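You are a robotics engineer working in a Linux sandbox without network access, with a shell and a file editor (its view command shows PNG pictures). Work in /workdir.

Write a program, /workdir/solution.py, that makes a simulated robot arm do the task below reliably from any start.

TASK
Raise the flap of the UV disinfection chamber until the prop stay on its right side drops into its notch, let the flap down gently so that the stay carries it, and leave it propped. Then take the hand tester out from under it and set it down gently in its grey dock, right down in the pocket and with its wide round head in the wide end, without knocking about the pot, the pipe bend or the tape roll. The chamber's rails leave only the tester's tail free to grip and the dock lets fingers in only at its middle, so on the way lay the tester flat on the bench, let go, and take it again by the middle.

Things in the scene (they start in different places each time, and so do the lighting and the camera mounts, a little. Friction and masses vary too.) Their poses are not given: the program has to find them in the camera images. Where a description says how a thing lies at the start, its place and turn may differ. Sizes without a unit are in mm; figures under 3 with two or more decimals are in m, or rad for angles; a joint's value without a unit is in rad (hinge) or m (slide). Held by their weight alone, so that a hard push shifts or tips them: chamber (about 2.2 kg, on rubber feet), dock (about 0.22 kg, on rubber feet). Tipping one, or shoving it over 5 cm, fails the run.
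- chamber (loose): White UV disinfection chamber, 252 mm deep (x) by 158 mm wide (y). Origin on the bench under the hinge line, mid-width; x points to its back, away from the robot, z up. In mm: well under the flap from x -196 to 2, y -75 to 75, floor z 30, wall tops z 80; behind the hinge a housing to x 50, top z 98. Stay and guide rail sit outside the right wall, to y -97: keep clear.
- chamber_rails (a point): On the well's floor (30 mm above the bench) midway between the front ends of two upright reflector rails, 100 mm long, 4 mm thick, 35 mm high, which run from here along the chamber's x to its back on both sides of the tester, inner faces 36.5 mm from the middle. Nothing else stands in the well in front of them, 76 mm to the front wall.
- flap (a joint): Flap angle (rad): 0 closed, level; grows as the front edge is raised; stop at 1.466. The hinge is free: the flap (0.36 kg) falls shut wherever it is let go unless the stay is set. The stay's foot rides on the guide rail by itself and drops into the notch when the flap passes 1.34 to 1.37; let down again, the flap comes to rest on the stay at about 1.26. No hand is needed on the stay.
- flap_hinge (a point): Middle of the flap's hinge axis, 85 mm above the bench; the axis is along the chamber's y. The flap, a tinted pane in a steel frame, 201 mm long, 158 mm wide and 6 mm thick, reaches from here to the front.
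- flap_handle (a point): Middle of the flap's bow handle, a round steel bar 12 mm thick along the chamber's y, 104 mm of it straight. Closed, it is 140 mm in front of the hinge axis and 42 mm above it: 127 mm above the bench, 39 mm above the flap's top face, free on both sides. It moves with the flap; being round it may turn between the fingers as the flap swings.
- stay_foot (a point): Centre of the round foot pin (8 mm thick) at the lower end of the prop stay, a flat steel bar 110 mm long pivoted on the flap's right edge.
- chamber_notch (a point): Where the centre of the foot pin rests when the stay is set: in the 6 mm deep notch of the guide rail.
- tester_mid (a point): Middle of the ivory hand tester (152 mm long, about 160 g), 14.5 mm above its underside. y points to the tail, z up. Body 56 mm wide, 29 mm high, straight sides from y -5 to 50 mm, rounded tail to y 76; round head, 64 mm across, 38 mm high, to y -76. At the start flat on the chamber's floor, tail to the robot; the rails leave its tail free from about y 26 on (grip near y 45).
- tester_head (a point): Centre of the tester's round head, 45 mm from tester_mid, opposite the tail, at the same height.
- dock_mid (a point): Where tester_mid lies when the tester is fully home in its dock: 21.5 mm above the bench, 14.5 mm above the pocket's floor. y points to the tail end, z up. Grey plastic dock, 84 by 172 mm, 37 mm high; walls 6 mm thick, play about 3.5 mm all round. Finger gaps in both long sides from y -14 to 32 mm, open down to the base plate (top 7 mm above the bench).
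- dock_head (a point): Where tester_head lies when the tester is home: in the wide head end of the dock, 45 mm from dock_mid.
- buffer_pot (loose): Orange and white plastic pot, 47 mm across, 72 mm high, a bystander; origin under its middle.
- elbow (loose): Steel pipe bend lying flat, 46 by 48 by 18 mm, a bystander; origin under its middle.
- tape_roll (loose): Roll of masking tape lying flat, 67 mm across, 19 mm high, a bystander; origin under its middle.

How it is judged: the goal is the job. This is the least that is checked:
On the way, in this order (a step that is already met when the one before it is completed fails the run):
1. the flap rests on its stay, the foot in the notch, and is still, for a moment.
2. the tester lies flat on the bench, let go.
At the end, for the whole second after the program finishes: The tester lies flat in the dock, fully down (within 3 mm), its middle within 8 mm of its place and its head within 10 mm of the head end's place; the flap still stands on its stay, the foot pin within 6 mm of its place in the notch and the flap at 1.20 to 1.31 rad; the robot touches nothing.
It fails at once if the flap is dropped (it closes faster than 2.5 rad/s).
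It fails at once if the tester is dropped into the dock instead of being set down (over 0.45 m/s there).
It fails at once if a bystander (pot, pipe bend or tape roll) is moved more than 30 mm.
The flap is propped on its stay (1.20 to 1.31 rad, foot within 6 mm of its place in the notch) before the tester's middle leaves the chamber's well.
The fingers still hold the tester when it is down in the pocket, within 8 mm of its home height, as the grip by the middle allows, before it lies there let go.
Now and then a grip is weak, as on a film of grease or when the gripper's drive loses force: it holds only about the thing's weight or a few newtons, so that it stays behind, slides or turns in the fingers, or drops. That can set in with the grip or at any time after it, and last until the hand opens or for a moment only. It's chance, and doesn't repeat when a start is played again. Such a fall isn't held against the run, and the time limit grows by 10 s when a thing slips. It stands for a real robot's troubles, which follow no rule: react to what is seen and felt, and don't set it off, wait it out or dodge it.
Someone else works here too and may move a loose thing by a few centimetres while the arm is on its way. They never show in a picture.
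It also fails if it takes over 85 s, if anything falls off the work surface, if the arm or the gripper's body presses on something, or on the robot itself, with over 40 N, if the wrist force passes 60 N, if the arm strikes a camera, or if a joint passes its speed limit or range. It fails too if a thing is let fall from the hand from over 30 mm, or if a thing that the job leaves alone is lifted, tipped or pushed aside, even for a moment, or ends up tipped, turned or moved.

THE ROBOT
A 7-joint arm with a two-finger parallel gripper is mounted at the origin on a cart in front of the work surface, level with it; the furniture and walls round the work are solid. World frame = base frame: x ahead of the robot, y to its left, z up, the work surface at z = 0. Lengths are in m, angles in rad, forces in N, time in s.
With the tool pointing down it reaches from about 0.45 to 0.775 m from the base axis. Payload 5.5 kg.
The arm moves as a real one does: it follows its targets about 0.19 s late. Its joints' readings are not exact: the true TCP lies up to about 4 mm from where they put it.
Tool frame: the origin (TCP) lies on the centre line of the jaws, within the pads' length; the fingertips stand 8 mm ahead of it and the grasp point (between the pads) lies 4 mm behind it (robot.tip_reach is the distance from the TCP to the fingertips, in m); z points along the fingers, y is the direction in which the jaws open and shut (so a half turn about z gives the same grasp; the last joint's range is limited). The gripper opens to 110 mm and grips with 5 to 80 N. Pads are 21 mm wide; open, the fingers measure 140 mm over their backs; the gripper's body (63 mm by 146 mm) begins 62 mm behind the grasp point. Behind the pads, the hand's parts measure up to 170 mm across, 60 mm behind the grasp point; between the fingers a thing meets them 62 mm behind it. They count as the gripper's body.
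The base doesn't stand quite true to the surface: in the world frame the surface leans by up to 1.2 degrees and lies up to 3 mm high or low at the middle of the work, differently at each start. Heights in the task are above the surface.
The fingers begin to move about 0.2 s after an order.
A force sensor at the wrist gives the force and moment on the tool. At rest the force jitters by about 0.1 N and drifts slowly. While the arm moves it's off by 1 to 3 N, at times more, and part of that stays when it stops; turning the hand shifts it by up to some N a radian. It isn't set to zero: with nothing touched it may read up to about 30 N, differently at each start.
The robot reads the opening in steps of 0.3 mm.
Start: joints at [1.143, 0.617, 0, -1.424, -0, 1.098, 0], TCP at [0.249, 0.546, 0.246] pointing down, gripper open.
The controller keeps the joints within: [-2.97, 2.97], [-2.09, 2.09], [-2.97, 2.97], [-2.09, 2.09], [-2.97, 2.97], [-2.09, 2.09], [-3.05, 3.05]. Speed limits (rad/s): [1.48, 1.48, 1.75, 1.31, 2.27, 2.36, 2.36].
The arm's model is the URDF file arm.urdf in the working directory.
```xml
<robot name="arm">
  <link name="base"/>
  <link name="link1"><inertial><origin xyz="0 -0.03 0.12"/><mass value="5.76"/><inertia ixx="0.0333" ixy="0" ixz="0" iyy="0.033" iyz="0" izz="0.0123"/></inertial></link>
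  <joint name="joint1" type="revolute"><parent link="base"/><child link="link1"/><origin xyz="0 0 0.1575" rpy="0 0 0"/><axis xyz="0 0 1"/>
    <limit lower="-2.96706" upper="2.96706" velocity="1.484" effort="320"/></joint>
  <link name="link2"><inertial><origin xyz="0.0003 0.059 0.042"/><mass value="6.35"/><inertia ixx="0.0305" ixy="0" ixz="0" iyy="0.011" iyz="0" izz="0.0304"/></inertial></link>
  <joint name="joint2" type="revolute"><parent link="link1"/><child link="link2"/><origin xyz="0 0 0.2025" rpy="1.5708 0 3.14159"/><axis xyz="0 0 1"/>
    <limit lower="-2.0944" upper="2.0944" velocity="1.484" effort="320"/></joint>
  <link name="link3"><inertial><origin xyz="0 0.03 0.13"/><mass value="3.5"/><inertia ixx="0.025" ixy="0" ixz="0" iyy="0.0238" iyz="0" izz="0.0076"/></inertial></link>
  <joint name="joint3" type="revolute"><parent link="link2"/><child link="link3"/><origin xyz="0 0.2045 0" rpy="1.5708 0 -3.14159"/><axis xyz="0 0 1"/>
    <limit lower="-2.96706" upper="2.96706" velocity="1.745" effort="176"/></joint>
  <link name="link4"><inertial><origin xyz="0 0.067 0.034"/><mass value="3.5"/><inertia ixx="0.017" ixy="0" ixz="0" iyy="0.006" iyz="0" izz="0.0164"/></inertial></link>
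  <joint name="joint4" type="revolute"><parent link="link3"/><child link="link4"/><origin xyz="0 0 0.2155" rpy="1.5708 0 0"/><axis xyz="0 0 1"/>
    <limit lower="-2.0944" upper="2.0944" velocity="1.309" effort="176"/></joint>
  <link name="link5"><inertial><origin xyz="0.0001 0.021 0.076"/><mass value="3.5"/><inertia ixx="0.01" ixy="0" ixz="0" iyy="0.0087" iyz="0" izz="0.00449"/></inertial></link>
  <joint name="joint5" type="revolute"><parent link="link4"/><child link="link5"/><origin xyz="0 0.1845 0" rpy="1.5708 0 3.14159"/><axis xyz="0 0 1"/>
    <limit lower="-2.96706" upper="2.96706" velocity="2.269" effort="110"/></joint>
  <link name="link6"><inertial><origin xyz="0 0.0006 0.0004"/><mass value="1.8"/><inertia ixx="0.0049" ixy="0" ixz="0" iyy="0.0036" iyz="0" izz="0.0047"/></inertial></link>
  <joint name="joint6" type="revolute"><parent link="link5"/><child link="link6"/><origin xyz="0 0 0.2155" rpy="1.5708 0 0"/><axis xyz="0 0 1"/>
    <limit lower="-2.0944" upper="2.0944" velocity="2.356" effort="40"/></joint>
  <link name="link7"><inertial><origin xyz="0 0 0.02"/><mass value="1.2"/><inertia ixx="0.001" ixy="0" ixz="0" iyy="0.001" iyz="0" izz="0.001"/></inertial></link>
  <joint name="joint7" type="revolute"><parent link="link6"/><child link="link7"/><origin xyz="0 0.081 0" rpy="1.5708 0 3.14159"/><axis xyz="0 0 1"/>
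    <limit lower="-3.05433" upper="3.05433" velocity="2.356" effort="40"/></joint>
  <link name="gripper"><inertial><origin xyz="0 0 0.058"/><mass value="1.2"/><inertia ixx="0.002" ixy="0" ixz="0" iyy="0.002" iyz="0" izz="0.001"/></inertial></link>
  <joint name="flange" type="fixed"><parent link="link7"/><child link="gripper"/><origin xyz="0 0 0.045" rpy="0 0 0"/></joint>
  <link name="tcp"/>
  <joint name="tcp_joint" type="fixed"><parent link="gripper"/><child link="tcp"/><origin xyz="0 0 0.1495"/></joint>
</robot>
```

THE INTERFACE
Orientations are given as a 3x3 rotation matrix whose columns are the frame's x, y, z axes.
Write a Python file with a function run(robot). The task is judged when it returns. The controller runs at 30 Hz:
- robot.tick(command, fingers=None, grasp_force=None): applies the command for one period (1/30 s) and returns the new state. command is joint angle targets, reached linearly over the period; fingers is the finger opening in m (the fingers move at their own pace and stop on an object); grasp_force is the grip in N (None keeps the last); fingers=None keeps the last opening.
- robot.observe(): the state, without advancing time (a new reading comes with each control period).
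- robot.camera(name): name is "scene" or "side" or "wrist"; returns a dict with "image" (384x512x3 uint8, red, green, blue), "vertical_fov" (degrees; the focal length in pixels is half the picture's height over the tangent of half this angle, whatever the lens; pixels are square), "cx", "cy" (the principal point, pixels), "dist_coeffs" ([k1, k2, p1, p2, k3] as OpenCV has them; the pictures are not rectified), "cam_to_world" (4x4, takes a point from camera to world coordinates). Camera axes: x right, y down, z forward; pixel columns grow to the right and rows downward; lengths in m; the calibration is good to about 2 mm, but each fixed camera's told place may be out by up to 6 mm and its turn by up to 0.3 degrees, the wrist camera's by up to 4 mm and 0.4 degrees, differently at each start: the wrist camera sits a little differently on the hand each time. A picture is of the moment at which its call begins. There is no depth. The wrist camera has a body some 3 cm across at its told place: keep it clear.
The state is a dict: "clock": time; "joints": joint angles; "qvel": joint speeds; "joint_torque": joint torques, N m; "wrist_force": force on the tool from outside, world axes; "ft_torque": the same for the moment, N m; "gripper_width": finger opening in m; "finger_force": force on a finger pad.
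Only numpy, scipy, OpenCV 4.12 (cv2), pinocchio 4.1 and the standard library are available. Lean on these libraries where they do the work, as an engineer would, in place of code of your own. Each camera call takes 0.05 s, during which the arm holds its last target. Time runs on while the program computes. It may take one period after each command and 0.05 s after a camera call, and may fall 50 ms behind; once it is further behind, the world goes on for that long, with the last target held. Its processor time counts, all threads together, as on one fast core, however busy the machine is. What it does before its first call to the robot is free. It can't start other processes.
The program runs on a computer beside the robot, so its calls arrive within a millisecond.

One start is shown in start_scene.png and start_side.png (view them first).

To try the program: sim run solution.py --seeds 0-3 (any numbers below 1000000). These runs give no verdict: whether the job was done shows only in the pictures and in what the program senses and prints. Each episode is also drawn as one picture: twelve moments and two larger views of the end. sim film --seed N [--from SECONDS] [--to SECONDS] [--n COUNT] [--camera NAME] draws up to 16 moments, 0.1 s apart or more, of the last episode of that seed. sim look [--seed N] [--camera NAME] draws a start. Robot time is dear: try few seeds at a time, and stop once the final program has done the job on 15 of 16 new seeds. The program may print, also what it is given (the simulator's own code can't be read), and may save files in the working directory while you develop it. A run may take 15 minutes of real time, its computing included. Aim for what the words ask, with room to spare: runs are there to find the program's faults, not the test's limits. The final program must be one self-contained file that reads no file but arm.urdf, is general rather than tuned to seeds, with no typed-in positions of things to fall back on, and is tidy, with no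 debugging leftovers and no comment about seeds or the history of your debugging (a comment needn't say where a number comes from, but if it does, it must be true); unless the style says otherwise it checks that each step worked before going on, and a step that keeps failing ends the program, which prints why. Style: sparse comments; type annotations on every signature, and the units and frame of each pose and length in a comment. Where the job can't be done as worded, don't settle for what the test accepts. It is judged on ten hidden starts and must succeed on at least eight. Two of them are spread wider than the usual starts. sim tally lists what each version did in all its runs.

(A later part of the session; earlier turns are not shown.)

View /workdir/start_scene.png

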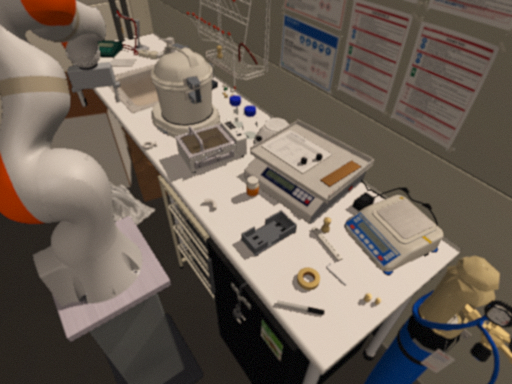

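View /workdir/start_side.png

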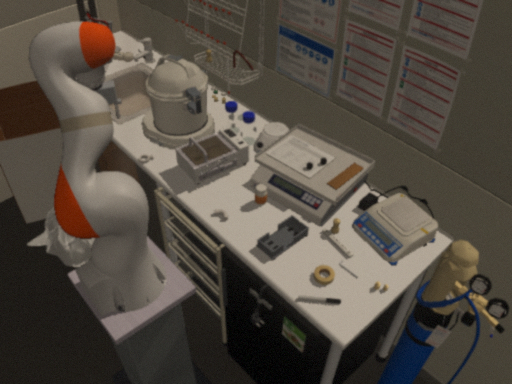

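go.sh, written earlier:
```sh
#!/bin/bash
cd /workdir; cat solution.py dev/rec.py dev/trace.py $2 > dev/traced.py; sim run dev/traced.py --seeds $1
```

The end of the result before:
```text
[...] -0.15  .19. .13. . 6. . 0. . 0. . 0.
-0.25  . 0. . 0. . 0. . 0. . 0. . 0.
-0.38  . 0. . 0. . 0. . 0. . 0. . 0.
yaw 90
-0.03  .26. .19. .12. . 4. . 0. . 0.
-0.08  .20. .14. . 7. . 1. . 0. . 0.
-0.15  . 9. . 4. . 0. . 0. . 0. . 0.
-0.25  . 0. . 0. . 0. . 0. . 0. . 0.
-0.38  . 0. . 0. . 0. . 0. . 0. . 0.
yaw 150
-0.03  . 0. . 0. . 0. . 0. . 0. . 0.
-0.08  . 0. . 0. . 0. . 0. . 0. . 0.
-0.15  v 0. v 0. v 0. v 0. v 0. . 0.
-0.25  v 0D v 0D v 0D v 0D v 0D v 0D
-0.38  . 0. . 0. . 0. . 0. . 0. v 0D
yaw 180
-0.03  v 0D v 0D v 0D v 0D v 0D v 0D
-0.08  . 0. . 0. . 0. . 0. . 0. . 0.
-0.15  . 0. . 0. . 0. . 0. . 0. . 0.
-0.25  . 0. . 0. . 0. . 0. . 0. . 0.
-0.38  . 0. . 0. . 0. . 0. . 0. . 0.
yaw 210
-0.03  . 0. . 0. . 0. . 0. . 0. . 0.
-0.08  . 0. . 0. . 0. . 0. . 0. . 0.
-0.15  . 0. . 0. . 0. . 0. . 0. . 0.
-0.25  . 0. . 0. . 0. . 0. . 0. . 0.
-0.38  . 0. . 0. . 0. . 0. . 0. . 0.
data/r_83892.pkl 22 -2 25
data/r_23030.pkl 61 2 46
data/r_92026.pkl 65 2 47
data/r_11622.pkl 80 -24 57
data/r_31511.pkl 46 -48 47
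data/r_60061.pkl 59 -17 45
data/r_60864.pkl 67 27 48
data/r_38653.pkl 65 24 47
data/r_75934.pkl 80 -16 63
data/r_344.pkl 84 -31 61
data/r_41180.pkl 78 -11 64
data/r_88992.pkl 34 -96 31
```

```bash
cd /workdir && cat > dev/e21.py <<'E'
from dev.ed import Ed
e=Ed()
e.rep('''    """The wrist camera's true pose in its told frame, from the open finger pads; `hand` is the TCP pose."""
''','''    """The wrist camera's true pose in its told frame, if the open finger pads show; `hand` is the TCP pose."""
''')
e.rep('''    if share < 0.35:
        raise Failure("the wrist camera does not show the finger pads")
    return inv(pose) @ picture.pose
''','''    return inv(pose) @ picture.pose if share > 0.35 else np.eye(4)
''')
e.rep('''grip: float | None = None) -> None:
        self.target = joints
''','''grip: float | None = None) -> None:
        """One period towards joint angles, with a finger opening (m) and a grip (N)."""
        self.target = joints
''')
e.rep('''class Picture:
    def __init__''','''class Picture:
    """A camera picture with its lens and world pose."""

    def __init__''')
e.rep('''def bench_view(pictures: Sequence[Picture], grid: Grid) -> Array:
''','''def bench_view(pictures: Sequence[Picture], grid: Grid) -> Array:
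    """Mean of several pictures on a grid's plane."""
''')
e.rep('''    """Grid over the part of a plane in front of the robot that the arm can work on."""''',
      '''    """Grid of cells (m) over the part of a pose's xy plane that the arm can work on."""''')
e.rep('''OPENING, NARROW_OPENING = 0.076, 0.066  # of the fingers round the tester''','''OPENING, NARROW_OPENING = 0.076, 0.066  # m, of the fingers round the tester''')
e.rep('''HIGH = 0.315  # TCP height at which the fingertips clear the propped flap
CARRY_HEIGHT = 0.094  # of the tester's underside: clears the chamber's walls and the pot''',
'''HIGH = 0.315  # m, of the TCP above the bench: the fingertips clear the propped flap
CARRY_HEIGHT = 0.094  # m, of the tester's underside above the bench: clears the chamber's walls and the pot''')
e.rep('''PANE_HEIGHT = 0.088
''','''# Chamber frame.
PANE_HEIGHT = 0.088
''')
e.rep('''BUTTON = np.array([-0.0019''','''# Tester frame.
BUTTON = np.array([-0.0019''')
e.rep('''DOCK_FLOOR, DOCK_RIM = 0.007''','''# Dock frame.
DOCK_FLOOR, DOCK_RIM = 0.007''')
e.rep('''POT_HEIGHT = 0.072
''','''POT_HEIGHT = 0.072  # m
''')
e.rep('''GRIP_HEIGHT = 0.0175
''','''GRIP_HEIGHT = 0.0175  # z of the grasp point
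''')
e.rep('''class Job:
    def __init__''','''class Job:
    """The whole task. `tester`, `spot` and `hand` are world poses; a `grip` is the TCP in the tester's frame."""

    def __init__''')
e.rep('''        self.surveys = [self.fixed_pictures()]
        self.chamber = spot_chamber(self.surveys[0])
        self.bench = np.eye(4)  # its xy plane is the bench top
        self.map: BenchMap | None = None
        self.dock = np.eye(4)
        self.dock_measured = False
''','''        self.surveys = [self.fixed_pictures()]  # at the start, and once the flap is propped
        self.chamber = spot_chamber(self.surveys[0])  # world pose
        self.bench = np.eye(4)  # world pose whose xy plane is the bench top
        self.map: BenchMap | None = None
        self.dock = spot_dock(self.surveys[0], self.bench)  # world pose
        self.dock_measured = False  # by the wrist camera
''')
e.rep('''        self.dock = spot_dock(self.surveys[0], self.bench)
        guess =''','''        guess =''')
e.rep('''    def is_home(self, tester: Array) -> bool:
''','''    def is_home(self, tester: Array) -> bool:
        """Whether a tester pose is down in the dock's pocket, the right way round."""
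''')
e.rep('''    def to_dock(self, tester: Array, grip: Array, opening: float) -> None:
''','''    def to_dock(self, tester: Array, grip: Array, opening: float) -> None:
        """Take the tester with the fingers at an opening (m) and seat it in the dock."""
''')
e.rep('''"""Move the tester to a free place on the bench; returns its pose there."""''','''"""Take the tester with the fingers at an opening (m) and lay it on the bench; returns its pose there."""''')
e.rep('''"""Close the fingers on the tester at a pose, with the TCP at `grip` in its frame."""''','''"""Close the fingers on the tester from an opening (m)."""''')
e.rep('''"""Move the held tester through poses, higher by as much as it droops."""''','''"""Move the held tester through poses at a speed (m/s), higher by as much as it droops."""''')
e.rep('''"""Shift (tester frame) of the hand''','''"""Shift (m, tester frame) of the hand''')
e.rep('''"""Empty the hand after a failed step; returns a guess at the tester's pose."""''','''"""Empty the hand after a failed step, with poses as for `put_down`; returns a guess at the tester's pose."""''')
e.rep('''"""Move through TCP poses, calling `watch` several times a second; a push above `limit` fails."""''','''"""Move through TCP poses at a speed (m/s), calling `watch` often; a push above `limit` (N) fails."""''')
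e.rep('''"""Creep down through TCP poses; stops and returns True if something pushes back with `push`."""''','''"""Creep down through TCP poses at a speed (m/s); stops and returns True at a push (N) from below."""''')
e.save()
E
python3 -m dev.e21 && python3 - <<'E'
import ast,re
s=open('/workdir/solution.py').read(); t=ast.parse(s)
for n in ast.walk(t):
    if isinstance(n,ast.FunctionDef):
        if n.returns is None or any(a.annotation is None and a.arg!='self' for a in n.args.args+n.args.kwonlyargs+([n.args.vararg] if n.args.vararg else [])): print('ann',n.name)
names={x.id for n in t.body if isinstance(n,ast.Assign) for tg in n.targets for x in ast.walk(tg) if isinstance(x,ast.Name)}|{n.name for n in ast.walk(t) if isinstance(n,(ast.FunctionDef,ast.ClassDef))}
for k in names:
    if len(re.findall(r'\b%s\b'%k,s))<2: print('unused',k)
print([i+1 for i,l in enumerate(s.split('\n')) if len(l)>120], s.count('\n'))
E
python3 -m pyflakes solution.py; grep -n "spot_dock" solution.py
```

```text
unused run
[] 1207
532:def spot_dock(pictures: Sequence[Picture], bench: Array) -> Array:
754:        self.dock = spot_dock(self.surveys[0], self.bench)  # world pose
1102:                self.dock = spot_dock(self.fixed_pictures(), self.bench)
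```

```bash
cd /workdir && sim run solution.py --seeds 100-103
```

```text
seed 100: ran (47.53 s)
  peaks (forces smoothed over 0.04 s; joint_speed as a share of its limit): {'wrist_N': 18.34, 'joint_speed': 0.7}
  printed:
    tester: the tester slipped
    The flap is propped and the tester is in its dock.
seed 101: ran (71.48 s, 0.05 s of it while the program computed)
  peaks (forces smoothed over 0.04 s; joint_speed as a share of its limit): {'wrist_N': 14.52, 'joint_speed': 0.7}
  printed:
    tester: the hand bumped into something at [0.492 0.254 0.05 ]
    tester: the hand bumped into something at [0.492 0.254 0.046]
    tester: the tester slipped
    The flap is propped and the tester is in its dock.
seed 102: ran (57.84 s, 0.06 s of it while the program computed)
  peaks (forces smoothed over 0.04 s; joint_speed as a share of its limit): {'wrist_N': 17.04, 'joint_speed': 0.7}; upsets: ['dock was moved 26 mm at 41.6 s']
  printed:
    tester: the tester slipped
    The flap is propped and the tester is in its dock.
seed 103: ran (60.25 s, 0.05 s of it while the program computed)
  peaks (forces smoothed over 0.04 s; joint_speed as a share of its limit): {'wrist_N': 16.64, 'joint_speed': 0.7}; upsets: ['dock was moved 18 mm at 37.5 s']
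  printed:
    tester: the tester slipped
    tester: the tester slipped
    The flap is propped and the tester is in its dock.
seed 100 drawn, picture: /workdir/pics/film_52_100.png
seed 101 drawn, picture: /workdir/pics/film_52_101.png
seed 102 drawn, picture: /workdir/pics/film_52_102.png
seed 103 drawn, picture: /workdir/pics/film_52_103.png
4 run
```

View /workdir/pics/film_52_100.png

View /workdir/pics/film_52_101.png

```bash
cd /workdir && grep -h -i -B1 -A3 "upsets" /tmp/bash_jobs.*/*/stdout | cut -c1-220 | grep -i "upsets" | sort | uniq | head -20; sim film --help
```

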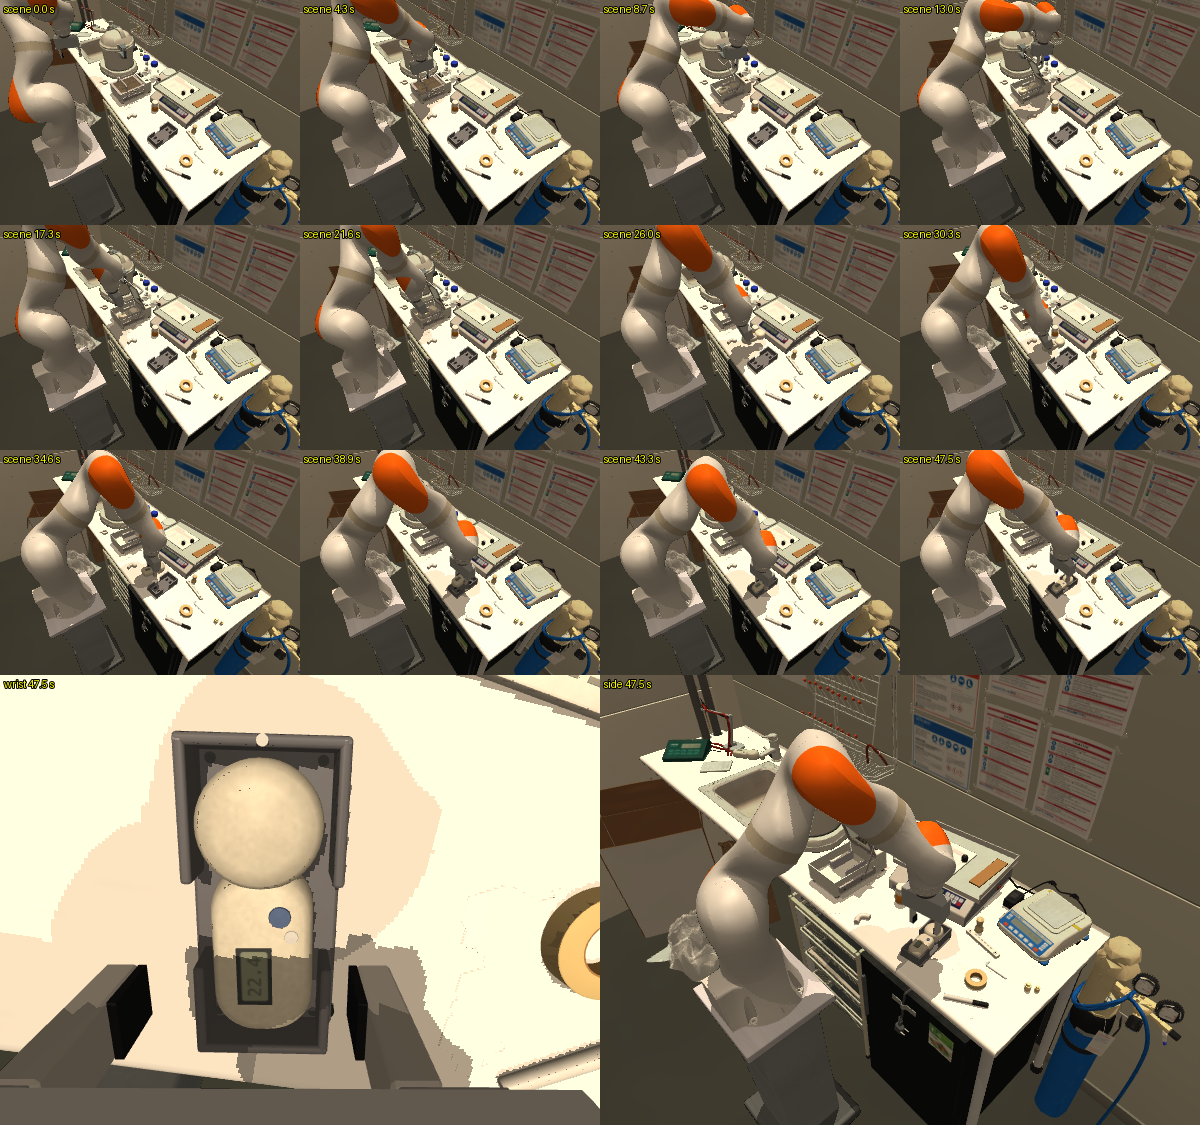

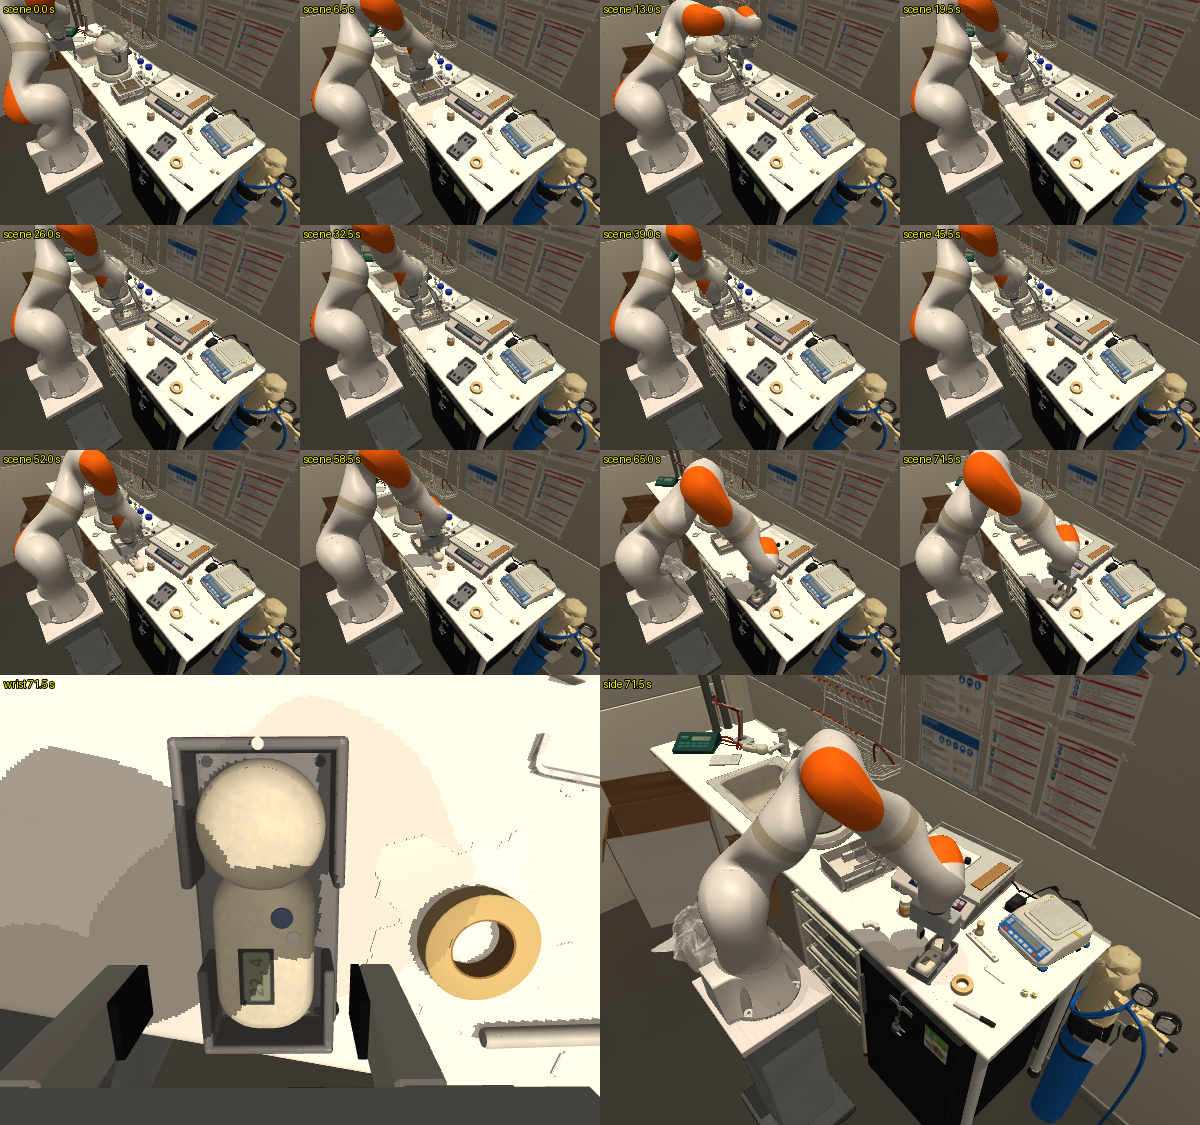

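```text
usage: sim film [-h] [--seed SEED] [--from START] [--to STOP] [--n N]
                [--camera CAMERA]

options:
  -h, --help       show this help message and exit
  --seed SEED
  --from START
  --to STOP
  --n N
  --camera CAMERA
```

```bash
cd /workdir && sim film --seed 101 --from 17 --to 47 --n 16 --camera wrist; sim film --seed 103 --from 19 --to 58 --n 16 --camera wrist; sim film --seed 102 --from 19 --to 56 --n 16 --camera wrist; cat dev/rec.py
```

```text
picture: /workdir/pics/part_5_101.png
picture: /workdir/pics/part_6_103.png
picture: /workdir/pics/part_7_102.png

# ---- development harness
import pickle as _pk, time as _tm
class _Rec:
    def __init__(s,r): s.r=r; s.log=[]; s.pics=[]; s.last=None; s.tip_reach=r.tip_reach
    def observe(s): s.last=s.r.observe(); return s.last
    def tick(s,q,f=None,g=None):
        f,g=_inject(s,f,g)
        s.last=s.r.tick(q,f,g); s.log.append((np.array(q),f,g,s.last)); return s.last
    def camera(s,n):
        c=s.r.camera(n); s.pics.append(dict(c,name=n,state=s.last)); return c
def _inject(s,f,g): return f,g
_run=run
def run(robot):
    np.set_printoptions(precision=4,suppress=True,linewidth=160)
    r=_Rec(robot); global _R; _R=r
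    try: _run(r)
    finally:
        key=int(abs([p for p in r.pics if p['name']=='scene'][0]['cam_to_world'][1][3])*1e7)%100000
        print('rec',key); _pk.dump((r.pics,r.log),open('data/r_%d.pkl'%key,'wb'))
```

View /workdir/pics/part_5_101.png

View /workdir/pics/part_6_103.png

View /workdir/pics/part_7_102.png

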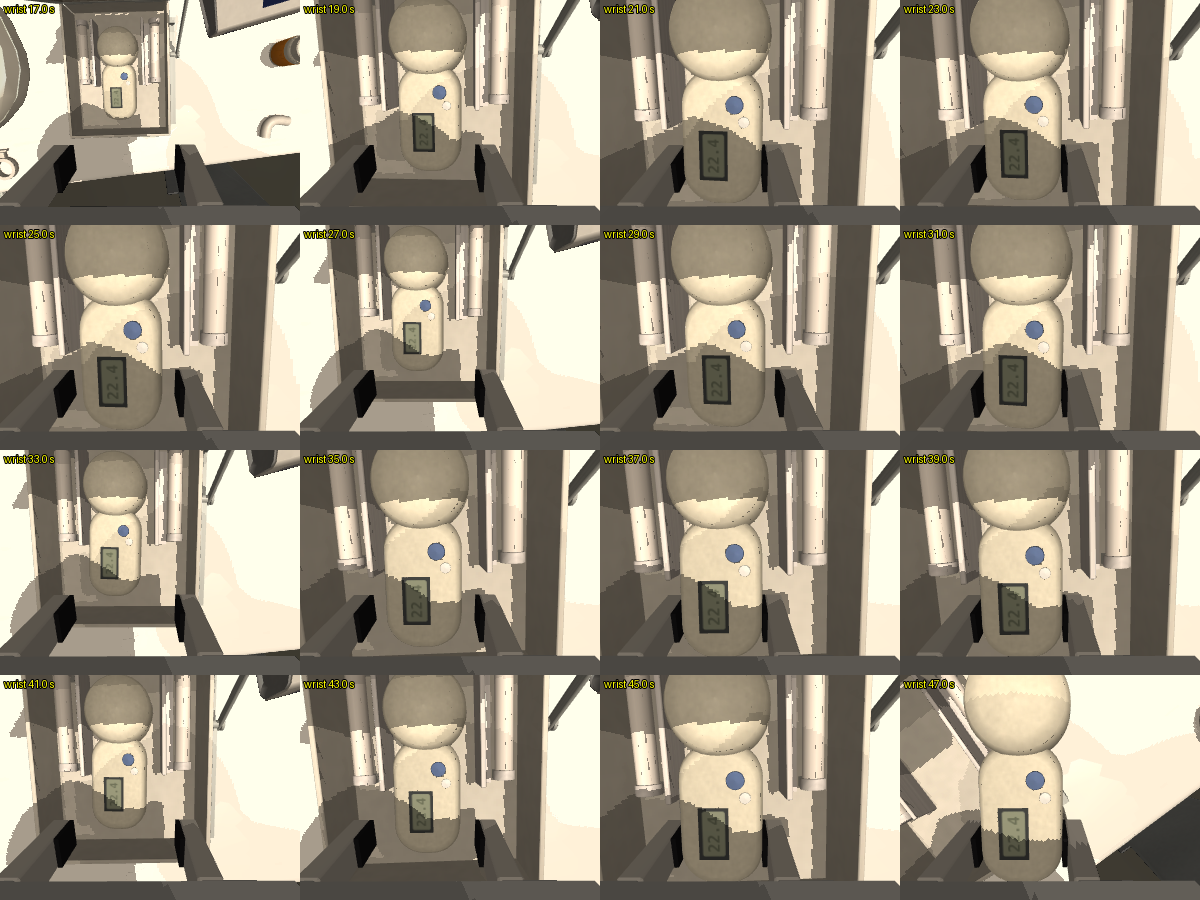

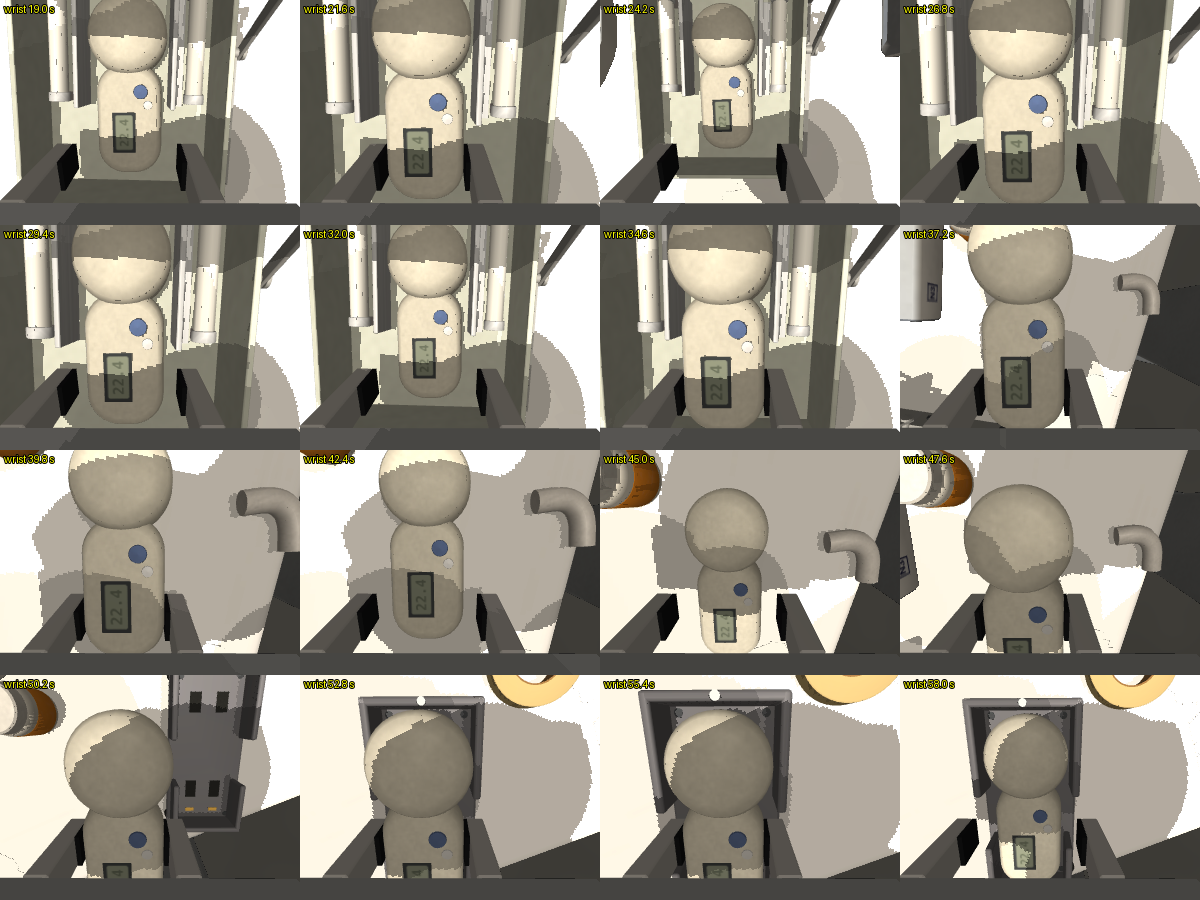

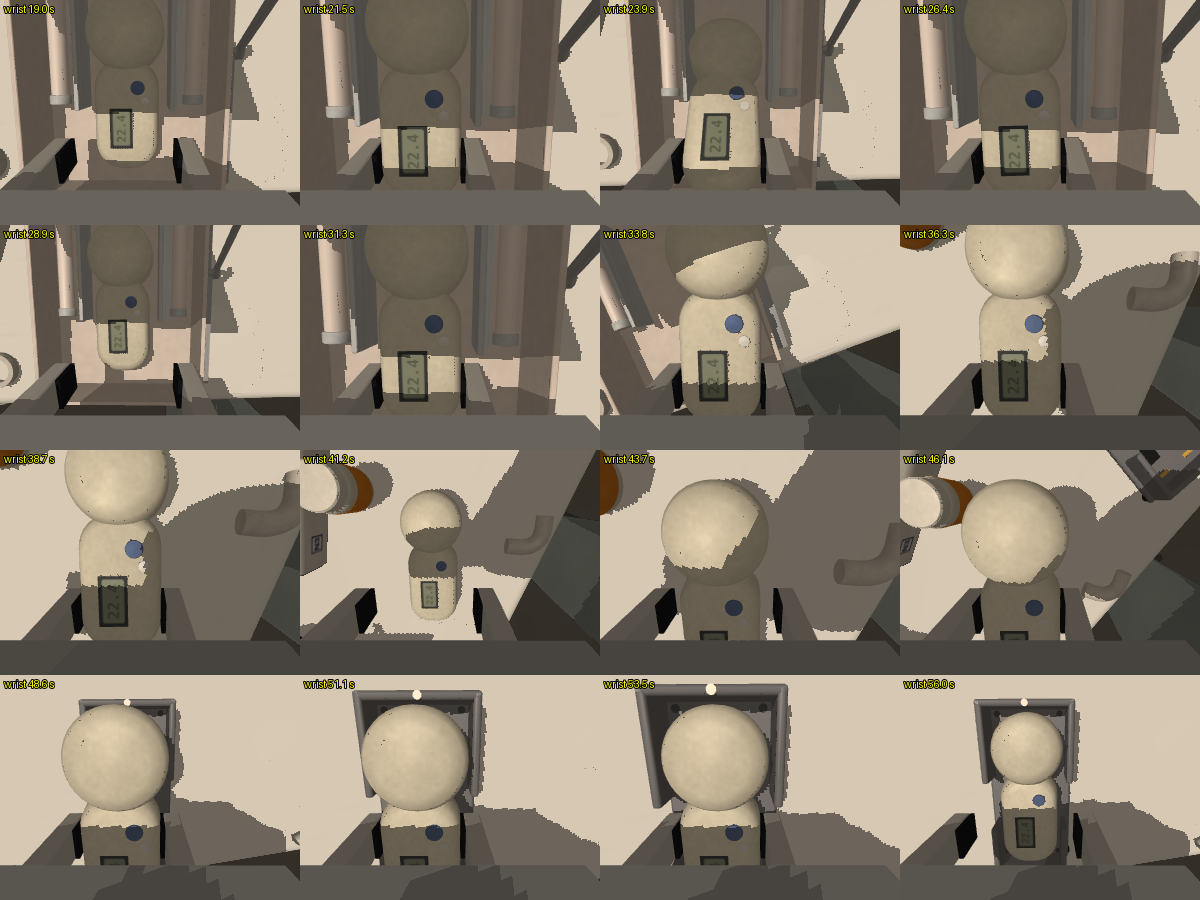

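```bash
cd /workdir && dev/go.sh 101,103 2>&1 | cut -c1-200
```

```text
seed 101: ran (56.68 s, 0.05 s of it while the program computed)
  peaks (forces smoothed over 0.04 s; joint_speed as a share of its limit): {'wrist_N': 14.3, 'joint_speed': 0.7}
  printed:
    0.0 spot_chamber [635.0 230.0 0.0 h-4.0 s0.0] 
    0.0 spot_dock [455.0 -275.0 0.0 h12.0 s0.0] 
    2.4 find_chamber [636.4 231.9 -4.4 h-6.0 s0.6] 
    3.6 find_chamber [637.6 230.9 -3.5 h-6.1 s0.7] 
    13.0 prop None 1.230 lean 0.20 give [-1.8 -0.2  0. ]
    15.5 find_chamber None 
    18.1 locate_tester [537.9 253.1 26.3 h-7.2 s18.4] False 
    18.1 choose_grip [-44.5 -1.0 21.2 h-178.2 s16.1] 0.076 False 
    18.1 choose_spot [475.0 35.0 -2.4 h-89.8 s0.7] 
    21.1 note_grip None grip [-44.9 -0.8 19.2 h-180.0 s10.7] droop -0.0 w 54.5
    tester: the hand bumped into something at [0.492 0.254 0.05 ]
    22.2 note_grip None grip [-45.5 -1.6 20.6 h-179.0 s9.7] droop 2.6 w 54.5
    22.9 touch False [491.9 251.7 48.2 h172.3 s10.9]
    24.3 touch True [491.9 251.3 44.2 h172.3 s10.9]
    24.3 let_go above floor -1.6
    25.5 recover [537.9 253.1 26.3 h-7.2 s18.4] 
    26.4 locate_tester [536.1 244.9 25.1 h-8.4 s0.7] True 
    26.4 choose_grip [-44.3 0.0 13.6 h180.0 s9.7] 0.076 False 
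    26.4 choose_spot [475.0 35.0 -2.4 h-89.8 s0.7] 
    29.4 note_grip None grip [-44.9 -0.1 13.5 h179.9 s9.7] droop -0.0 w 54.8
    37.0 touch True [474.7 80.1 9.3 h90.0 s10.4]
    37.0 let_go above floor -0.0
    39.2 locate_tester [474.1 36.1 -3.9 h-89.8 s0.7] True 
    39.2 choose_grip [-9.0 0.0 13.5 h180.0 s0.0] 0.076 True 
    42.2 note_grip None grip [-9.3 -0.3 13.0 h179.6 s0.0] droop 0.0 w 53.9
    46.1 find_dock [458.7 -269.3 -0.7 h12.4 s0.0] 
    49.9 touch False [449.7 -271.6 41.5 h-168.0 s0.1]
    51.2 touch False [449.7 -271.6 25.7 h-168.0 s0.1]
    53.1 touch True [449.6 -271.6 19.3 h-168.0 s0.1]
    53.1 let_go above floor [-0.2 0.1 -0.1 h0.0 s0.0]
    55.2 locate_tester [458.2 -268.5 5.7 h12.2 s0.0] True 
    The flap is propped and the tester is in its dock.
    rec 6990
seed 103: ran (47.38 s, 0.05 s of it while the program computed)
  peaks (forces smoothed over 0.04 s; joint_speed as a share of its limit): {'wrist_N': 16.15, 'joint_speed': 0.7}; upsets: ['dock was moved 18 mm at 24.8 s']
  printed:
    0.0 spot_chamber [635.0 270.0 0.0 h4.0 s0.0] 
    0.0 spot_dock [440.0 -175.0 0.0 h-24.0 s0.0] 
    2.5 find_chamber [639.4 279.2 -2.5 h4.3 s0.2] 
    3.6 find_chamber [640.2 278.2 -2.0 h4.1 s0.2] 
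    12.8 prop None 1.237 lean 0.20 give [-0.9  0.9  0. ]
    15.4 find_chamber None 
    18.1 locate_tester [536.1 267.8 27.5 h5.5 s0.2] True 
    18.1 choose_grip [-44.3 0.0 13.6 h180.0 s9.7] 0.076 False 
    18.1 choose_spot [465.0 35.0 -2.9 h-79.6 s0.2] 
    21.1 note_grip None grip [-45.1 -0.2 13.4 h180.0 s9.7] droop -0.0 w 54.8
    28.6 touch True [456.7 79.3 10.1 h100.3 s9.7]
    28.6 let_go above floor -0.0
    30.8 locate_tester [464.5 36.5 -3.3 h-79.5 s0.2] True 
    30.8 choose_grip [-9.0 0.0 13.5 h180.0 s0.0] 0.076 True 
    33.8 note_grip None grip [-9.2 -0.5 13.1 h179.7 s0.0] droop 0.0 w 54.2
    36.9 find_dock [443.8 -184.7 -3.5 h-24.1 s0.1] 
    40.7 touch False [435.1 -181.5 38.7 h155.6 s0.1]
    42.0 touch False [435.1 -181.5 22.9 h155.6 s0.1]
    43.8 touch True [435.1 -181.5 17.0 h155.6 s0.1]
    43.8 let_go above floor [-0.0 -0.0 0.3 h-0.0 s0.0]
    45.9 locate_tester [443.2 -184.2 3.3 h-24.3 s0.1] True 
    The flap is propped and the tester is in its dock.
    rec 99009
seed 101 drawn, picture: /workdir/pics/film_54_101.png
seed 103 drawn, picture: /workdir/pics/film_54_103.png
2 run
```

```bash
cd /workdir && python3 -m dev.fl 6990 | cut -c1-600; cat dev/t5.py; cat dev/u.py; ls -t data/r_*.pkl
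```

```text
[(8.0, 9), (14.6, 9), (21.6, 16), (24.0, 13), (36.8, 15), (52.8, 15)]
[(2, 2.4), (3, 3.6), (4, 5.5), (5, 15.5), (8, 18.1), (11, 19.1), (12, 21.1), (13, 21.4), (14, 22.2), (15, 26.4), (18, 27.5), (19, 29.4), (20, 29.7), (21, 29.9), (22, 30.2), (23, 30.4), (24, 30.7), (25, 30.9), (26, 31.2), (27, 31.5), (28, 31.7), (29, 32.0), (30, 32.2), (31, 32.5), (32, 32.7), (33, 33.0), (34, 33.2), (35, 33.5), (36, 33.7), (37, 34.0), (38, 34.2), (39, 34.5), (40, 39.2), (41, 40.2), (42, 42.2), (43, 42.5), (44, 42.8), (45, 43.0), (46, 43.2), (47, 43.6), (48, 43.9), (49, 44.1), (50, 44.4), (51, 44.6), (52, 44.9), (53, 45.1), (54, 45.4), (55, 45.6), (56, 45.9), (57, 46.1), (58, 46
from dev.t3 import *
import sys
o,log=pickle.load(open('data/r_%s.pkl'%sys.argv[1],'rb'))
E=mount_error(o[2],arm.fk(o[2]['state']['joints']))
for i in map(int,sys.argv[2].split(',')):
  p=Picture(o[i],E); H=arm.fk(o[i]['state']['joints']); t=time.time(); T=find_tester(p,H if o[i]['state']['gripper_width']<.062 else None); t=time.time()-t
  if T is None: print(i,None,len(blue_spots(p))); continue
  L=inv(T)@H; print(i,L[:3,3]*1e3,np.degrees(pin.log3((L@DOWN)[:3,:3])),round(t,2),fit(p,TESTER_MARKS,T,[1e-4]*6,(3,))[1],[(norm(b-p.pose[:3,3])/norm(apply(T,BUTTON)-p.pose[:3,3])).round(2) for b in blue_spots(p)])
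import numpy as np, cv2, pickle
np.set_printoptions(precision=4,suppress=True,linewidth=160)
def K(c):
    f=192/np.tan(np.radians(c['vertical_fov'])/2); return np.array([[f,0,c['cx']],[0,f,c['cy']],[0,0,1]])
def proj(c,P):
    T=np.linalg.inv(c['cam_to_world']); Q=np.asarray(P,float).reshape(-1,3)@T[:3,:3].T+T[:3,3]
    xy=Q[:,:2]/Q[:,2:]; r2=(xy**2).sum(1,keepdims=True); xy=xy*(1+c['dist_coeffs'][0]*r2)
    k=K(c); return xy*k[0,0]+k[:2,2]
def ray(c,uv):
    p=cv2.undistortPoints(np.array(uv,float).reshape(-1,1,2),K(c),np.array(c['dist_coeffs'])).reshape(-1,2)
    return np.c_[p,np.ones(len(p))]@c['cam_to_world'][:3,:3].T
def back(c,uv,z=0):
    d=ray(c,uv); o=c['cam_to_world'][:3,3]; return o+d*((z-o[2])/d[:,2:])
def ortho(c,x0,x1,y0,y1,z,res):
    X,Y=np.meshgrid(np.arange(x1,x0,-res),np.arange(y1,y0,-res),indexing='ij')
    uv=proj(c,np.c_[X.ravel(),Y.ravel(),np.full(X.size,z)]).reshape(*X.shape,2).astype('f4')
    return cv2.remap(c['image'],uv,None,cv2.INTER_CUBIC)
def save(n,im): cv2.imwrite(n,np.ascontiguousarray(im[...,::-1]))
def tri(cs,uvs):
    A=np.zeros((3,3));b=np.zeros(3)
    for c,uv in zip(cs,uvs):
        d=ray(c,[uv])[0]; d/=np.linalg.norm(d); M=np.eye(3)-np.outer(d,d); A+=M; b+=M@c['cam_to_world'][:3,3]
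    P=np.linalg.solve(A,b); return P,[float(np.linalg.norm(proj(c,P)[0]-uv).round(1)) for c,uv in zip(cs,uvs)]
def big(im,f=2,g=0.6,roi=None):
    if roi: im=im[roi[1]:roi[3],roi[0]:roi[2]]
    return (255*(cv2.resize(im,None,fx=f,fy=f,interpolation=cv2.INTER_CUBIC)/255.)**g).astype('u1')
data/r_6990.pkl
data/r_99009.pkl
data/r_88992.pkl
data/r_41180.pkl
data/r_344.pkl
data/r_75934.pkl
data/r_38653.pkl
data/r_60864.pkl
data/r_60061.pkl
data/r_31511.pkl
data/r_11622.pkl
data/r_92026.pkl
data/r_23030.pkl
data/r_83892.pkl
```

```bash
cd /workdir && cat > dev/t12.py <<'E'
from dev.t3 import *
import solution
o,log=pickle.load(open('data/r_6990.pkl','rb'))
E=mount_error(o[2],arm.fk(o[2]['state']['joints']))
ff=solution.fit
def h(*a):
    r=ff(*a); print(' guess',a[2][:3,3]*1e3,np.degrees(pin.log3(a[2][:3,:3])),'->',r[0][:3,3]*1e3,np.degrees(pin.log3(r[0][:3,:3])),round(r[1],2)); return r
solution.fit=h
ims=[]
for i in (8,11,15):
    p=Picture(o[i],E); print(i); T=find_tester(p)
    im=big(o[i]['image'],4,.7)
    for P in p.project(apply(T,TESTER_MARKS.samples(.002)[0])): cv2.circle(im,tuple(int(v*4+2) for v in P),2,(255,0,0),-1)
    c=(p.project(apply(T,np.array([[-.02,0,.029]])))[0]*4).astype(int)
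    ims.append(im[c[1]-300:c[1]+300,c[0]-250:c[0]+250])
save('m.png',np.hstack(ims))
E
python3 -m dev.t12
```

```text
8
 guess [532.2742 258.0864  35.1526] [ 30.8257  12.5587 -11.7009] -> [537.9234 253.07    26.3358] [17.9637 -3.8827 -6.7412] 0.98
11
 guess [537.8046 257.7848  33.2528] [29.9508 -2.0944 -7.8163] -> [537.0165 245.3143  25.8006] [ 1.3593 -2.511  -6.8321] 1.0
15
 guess [519.6706 245.7419  28.7707] [ 0. 30.  0.] -> [536.641  245.1445  24.7615] [-0.3499 -1.5396 -8.594 ] 1.0
```

View /workdir/m.png

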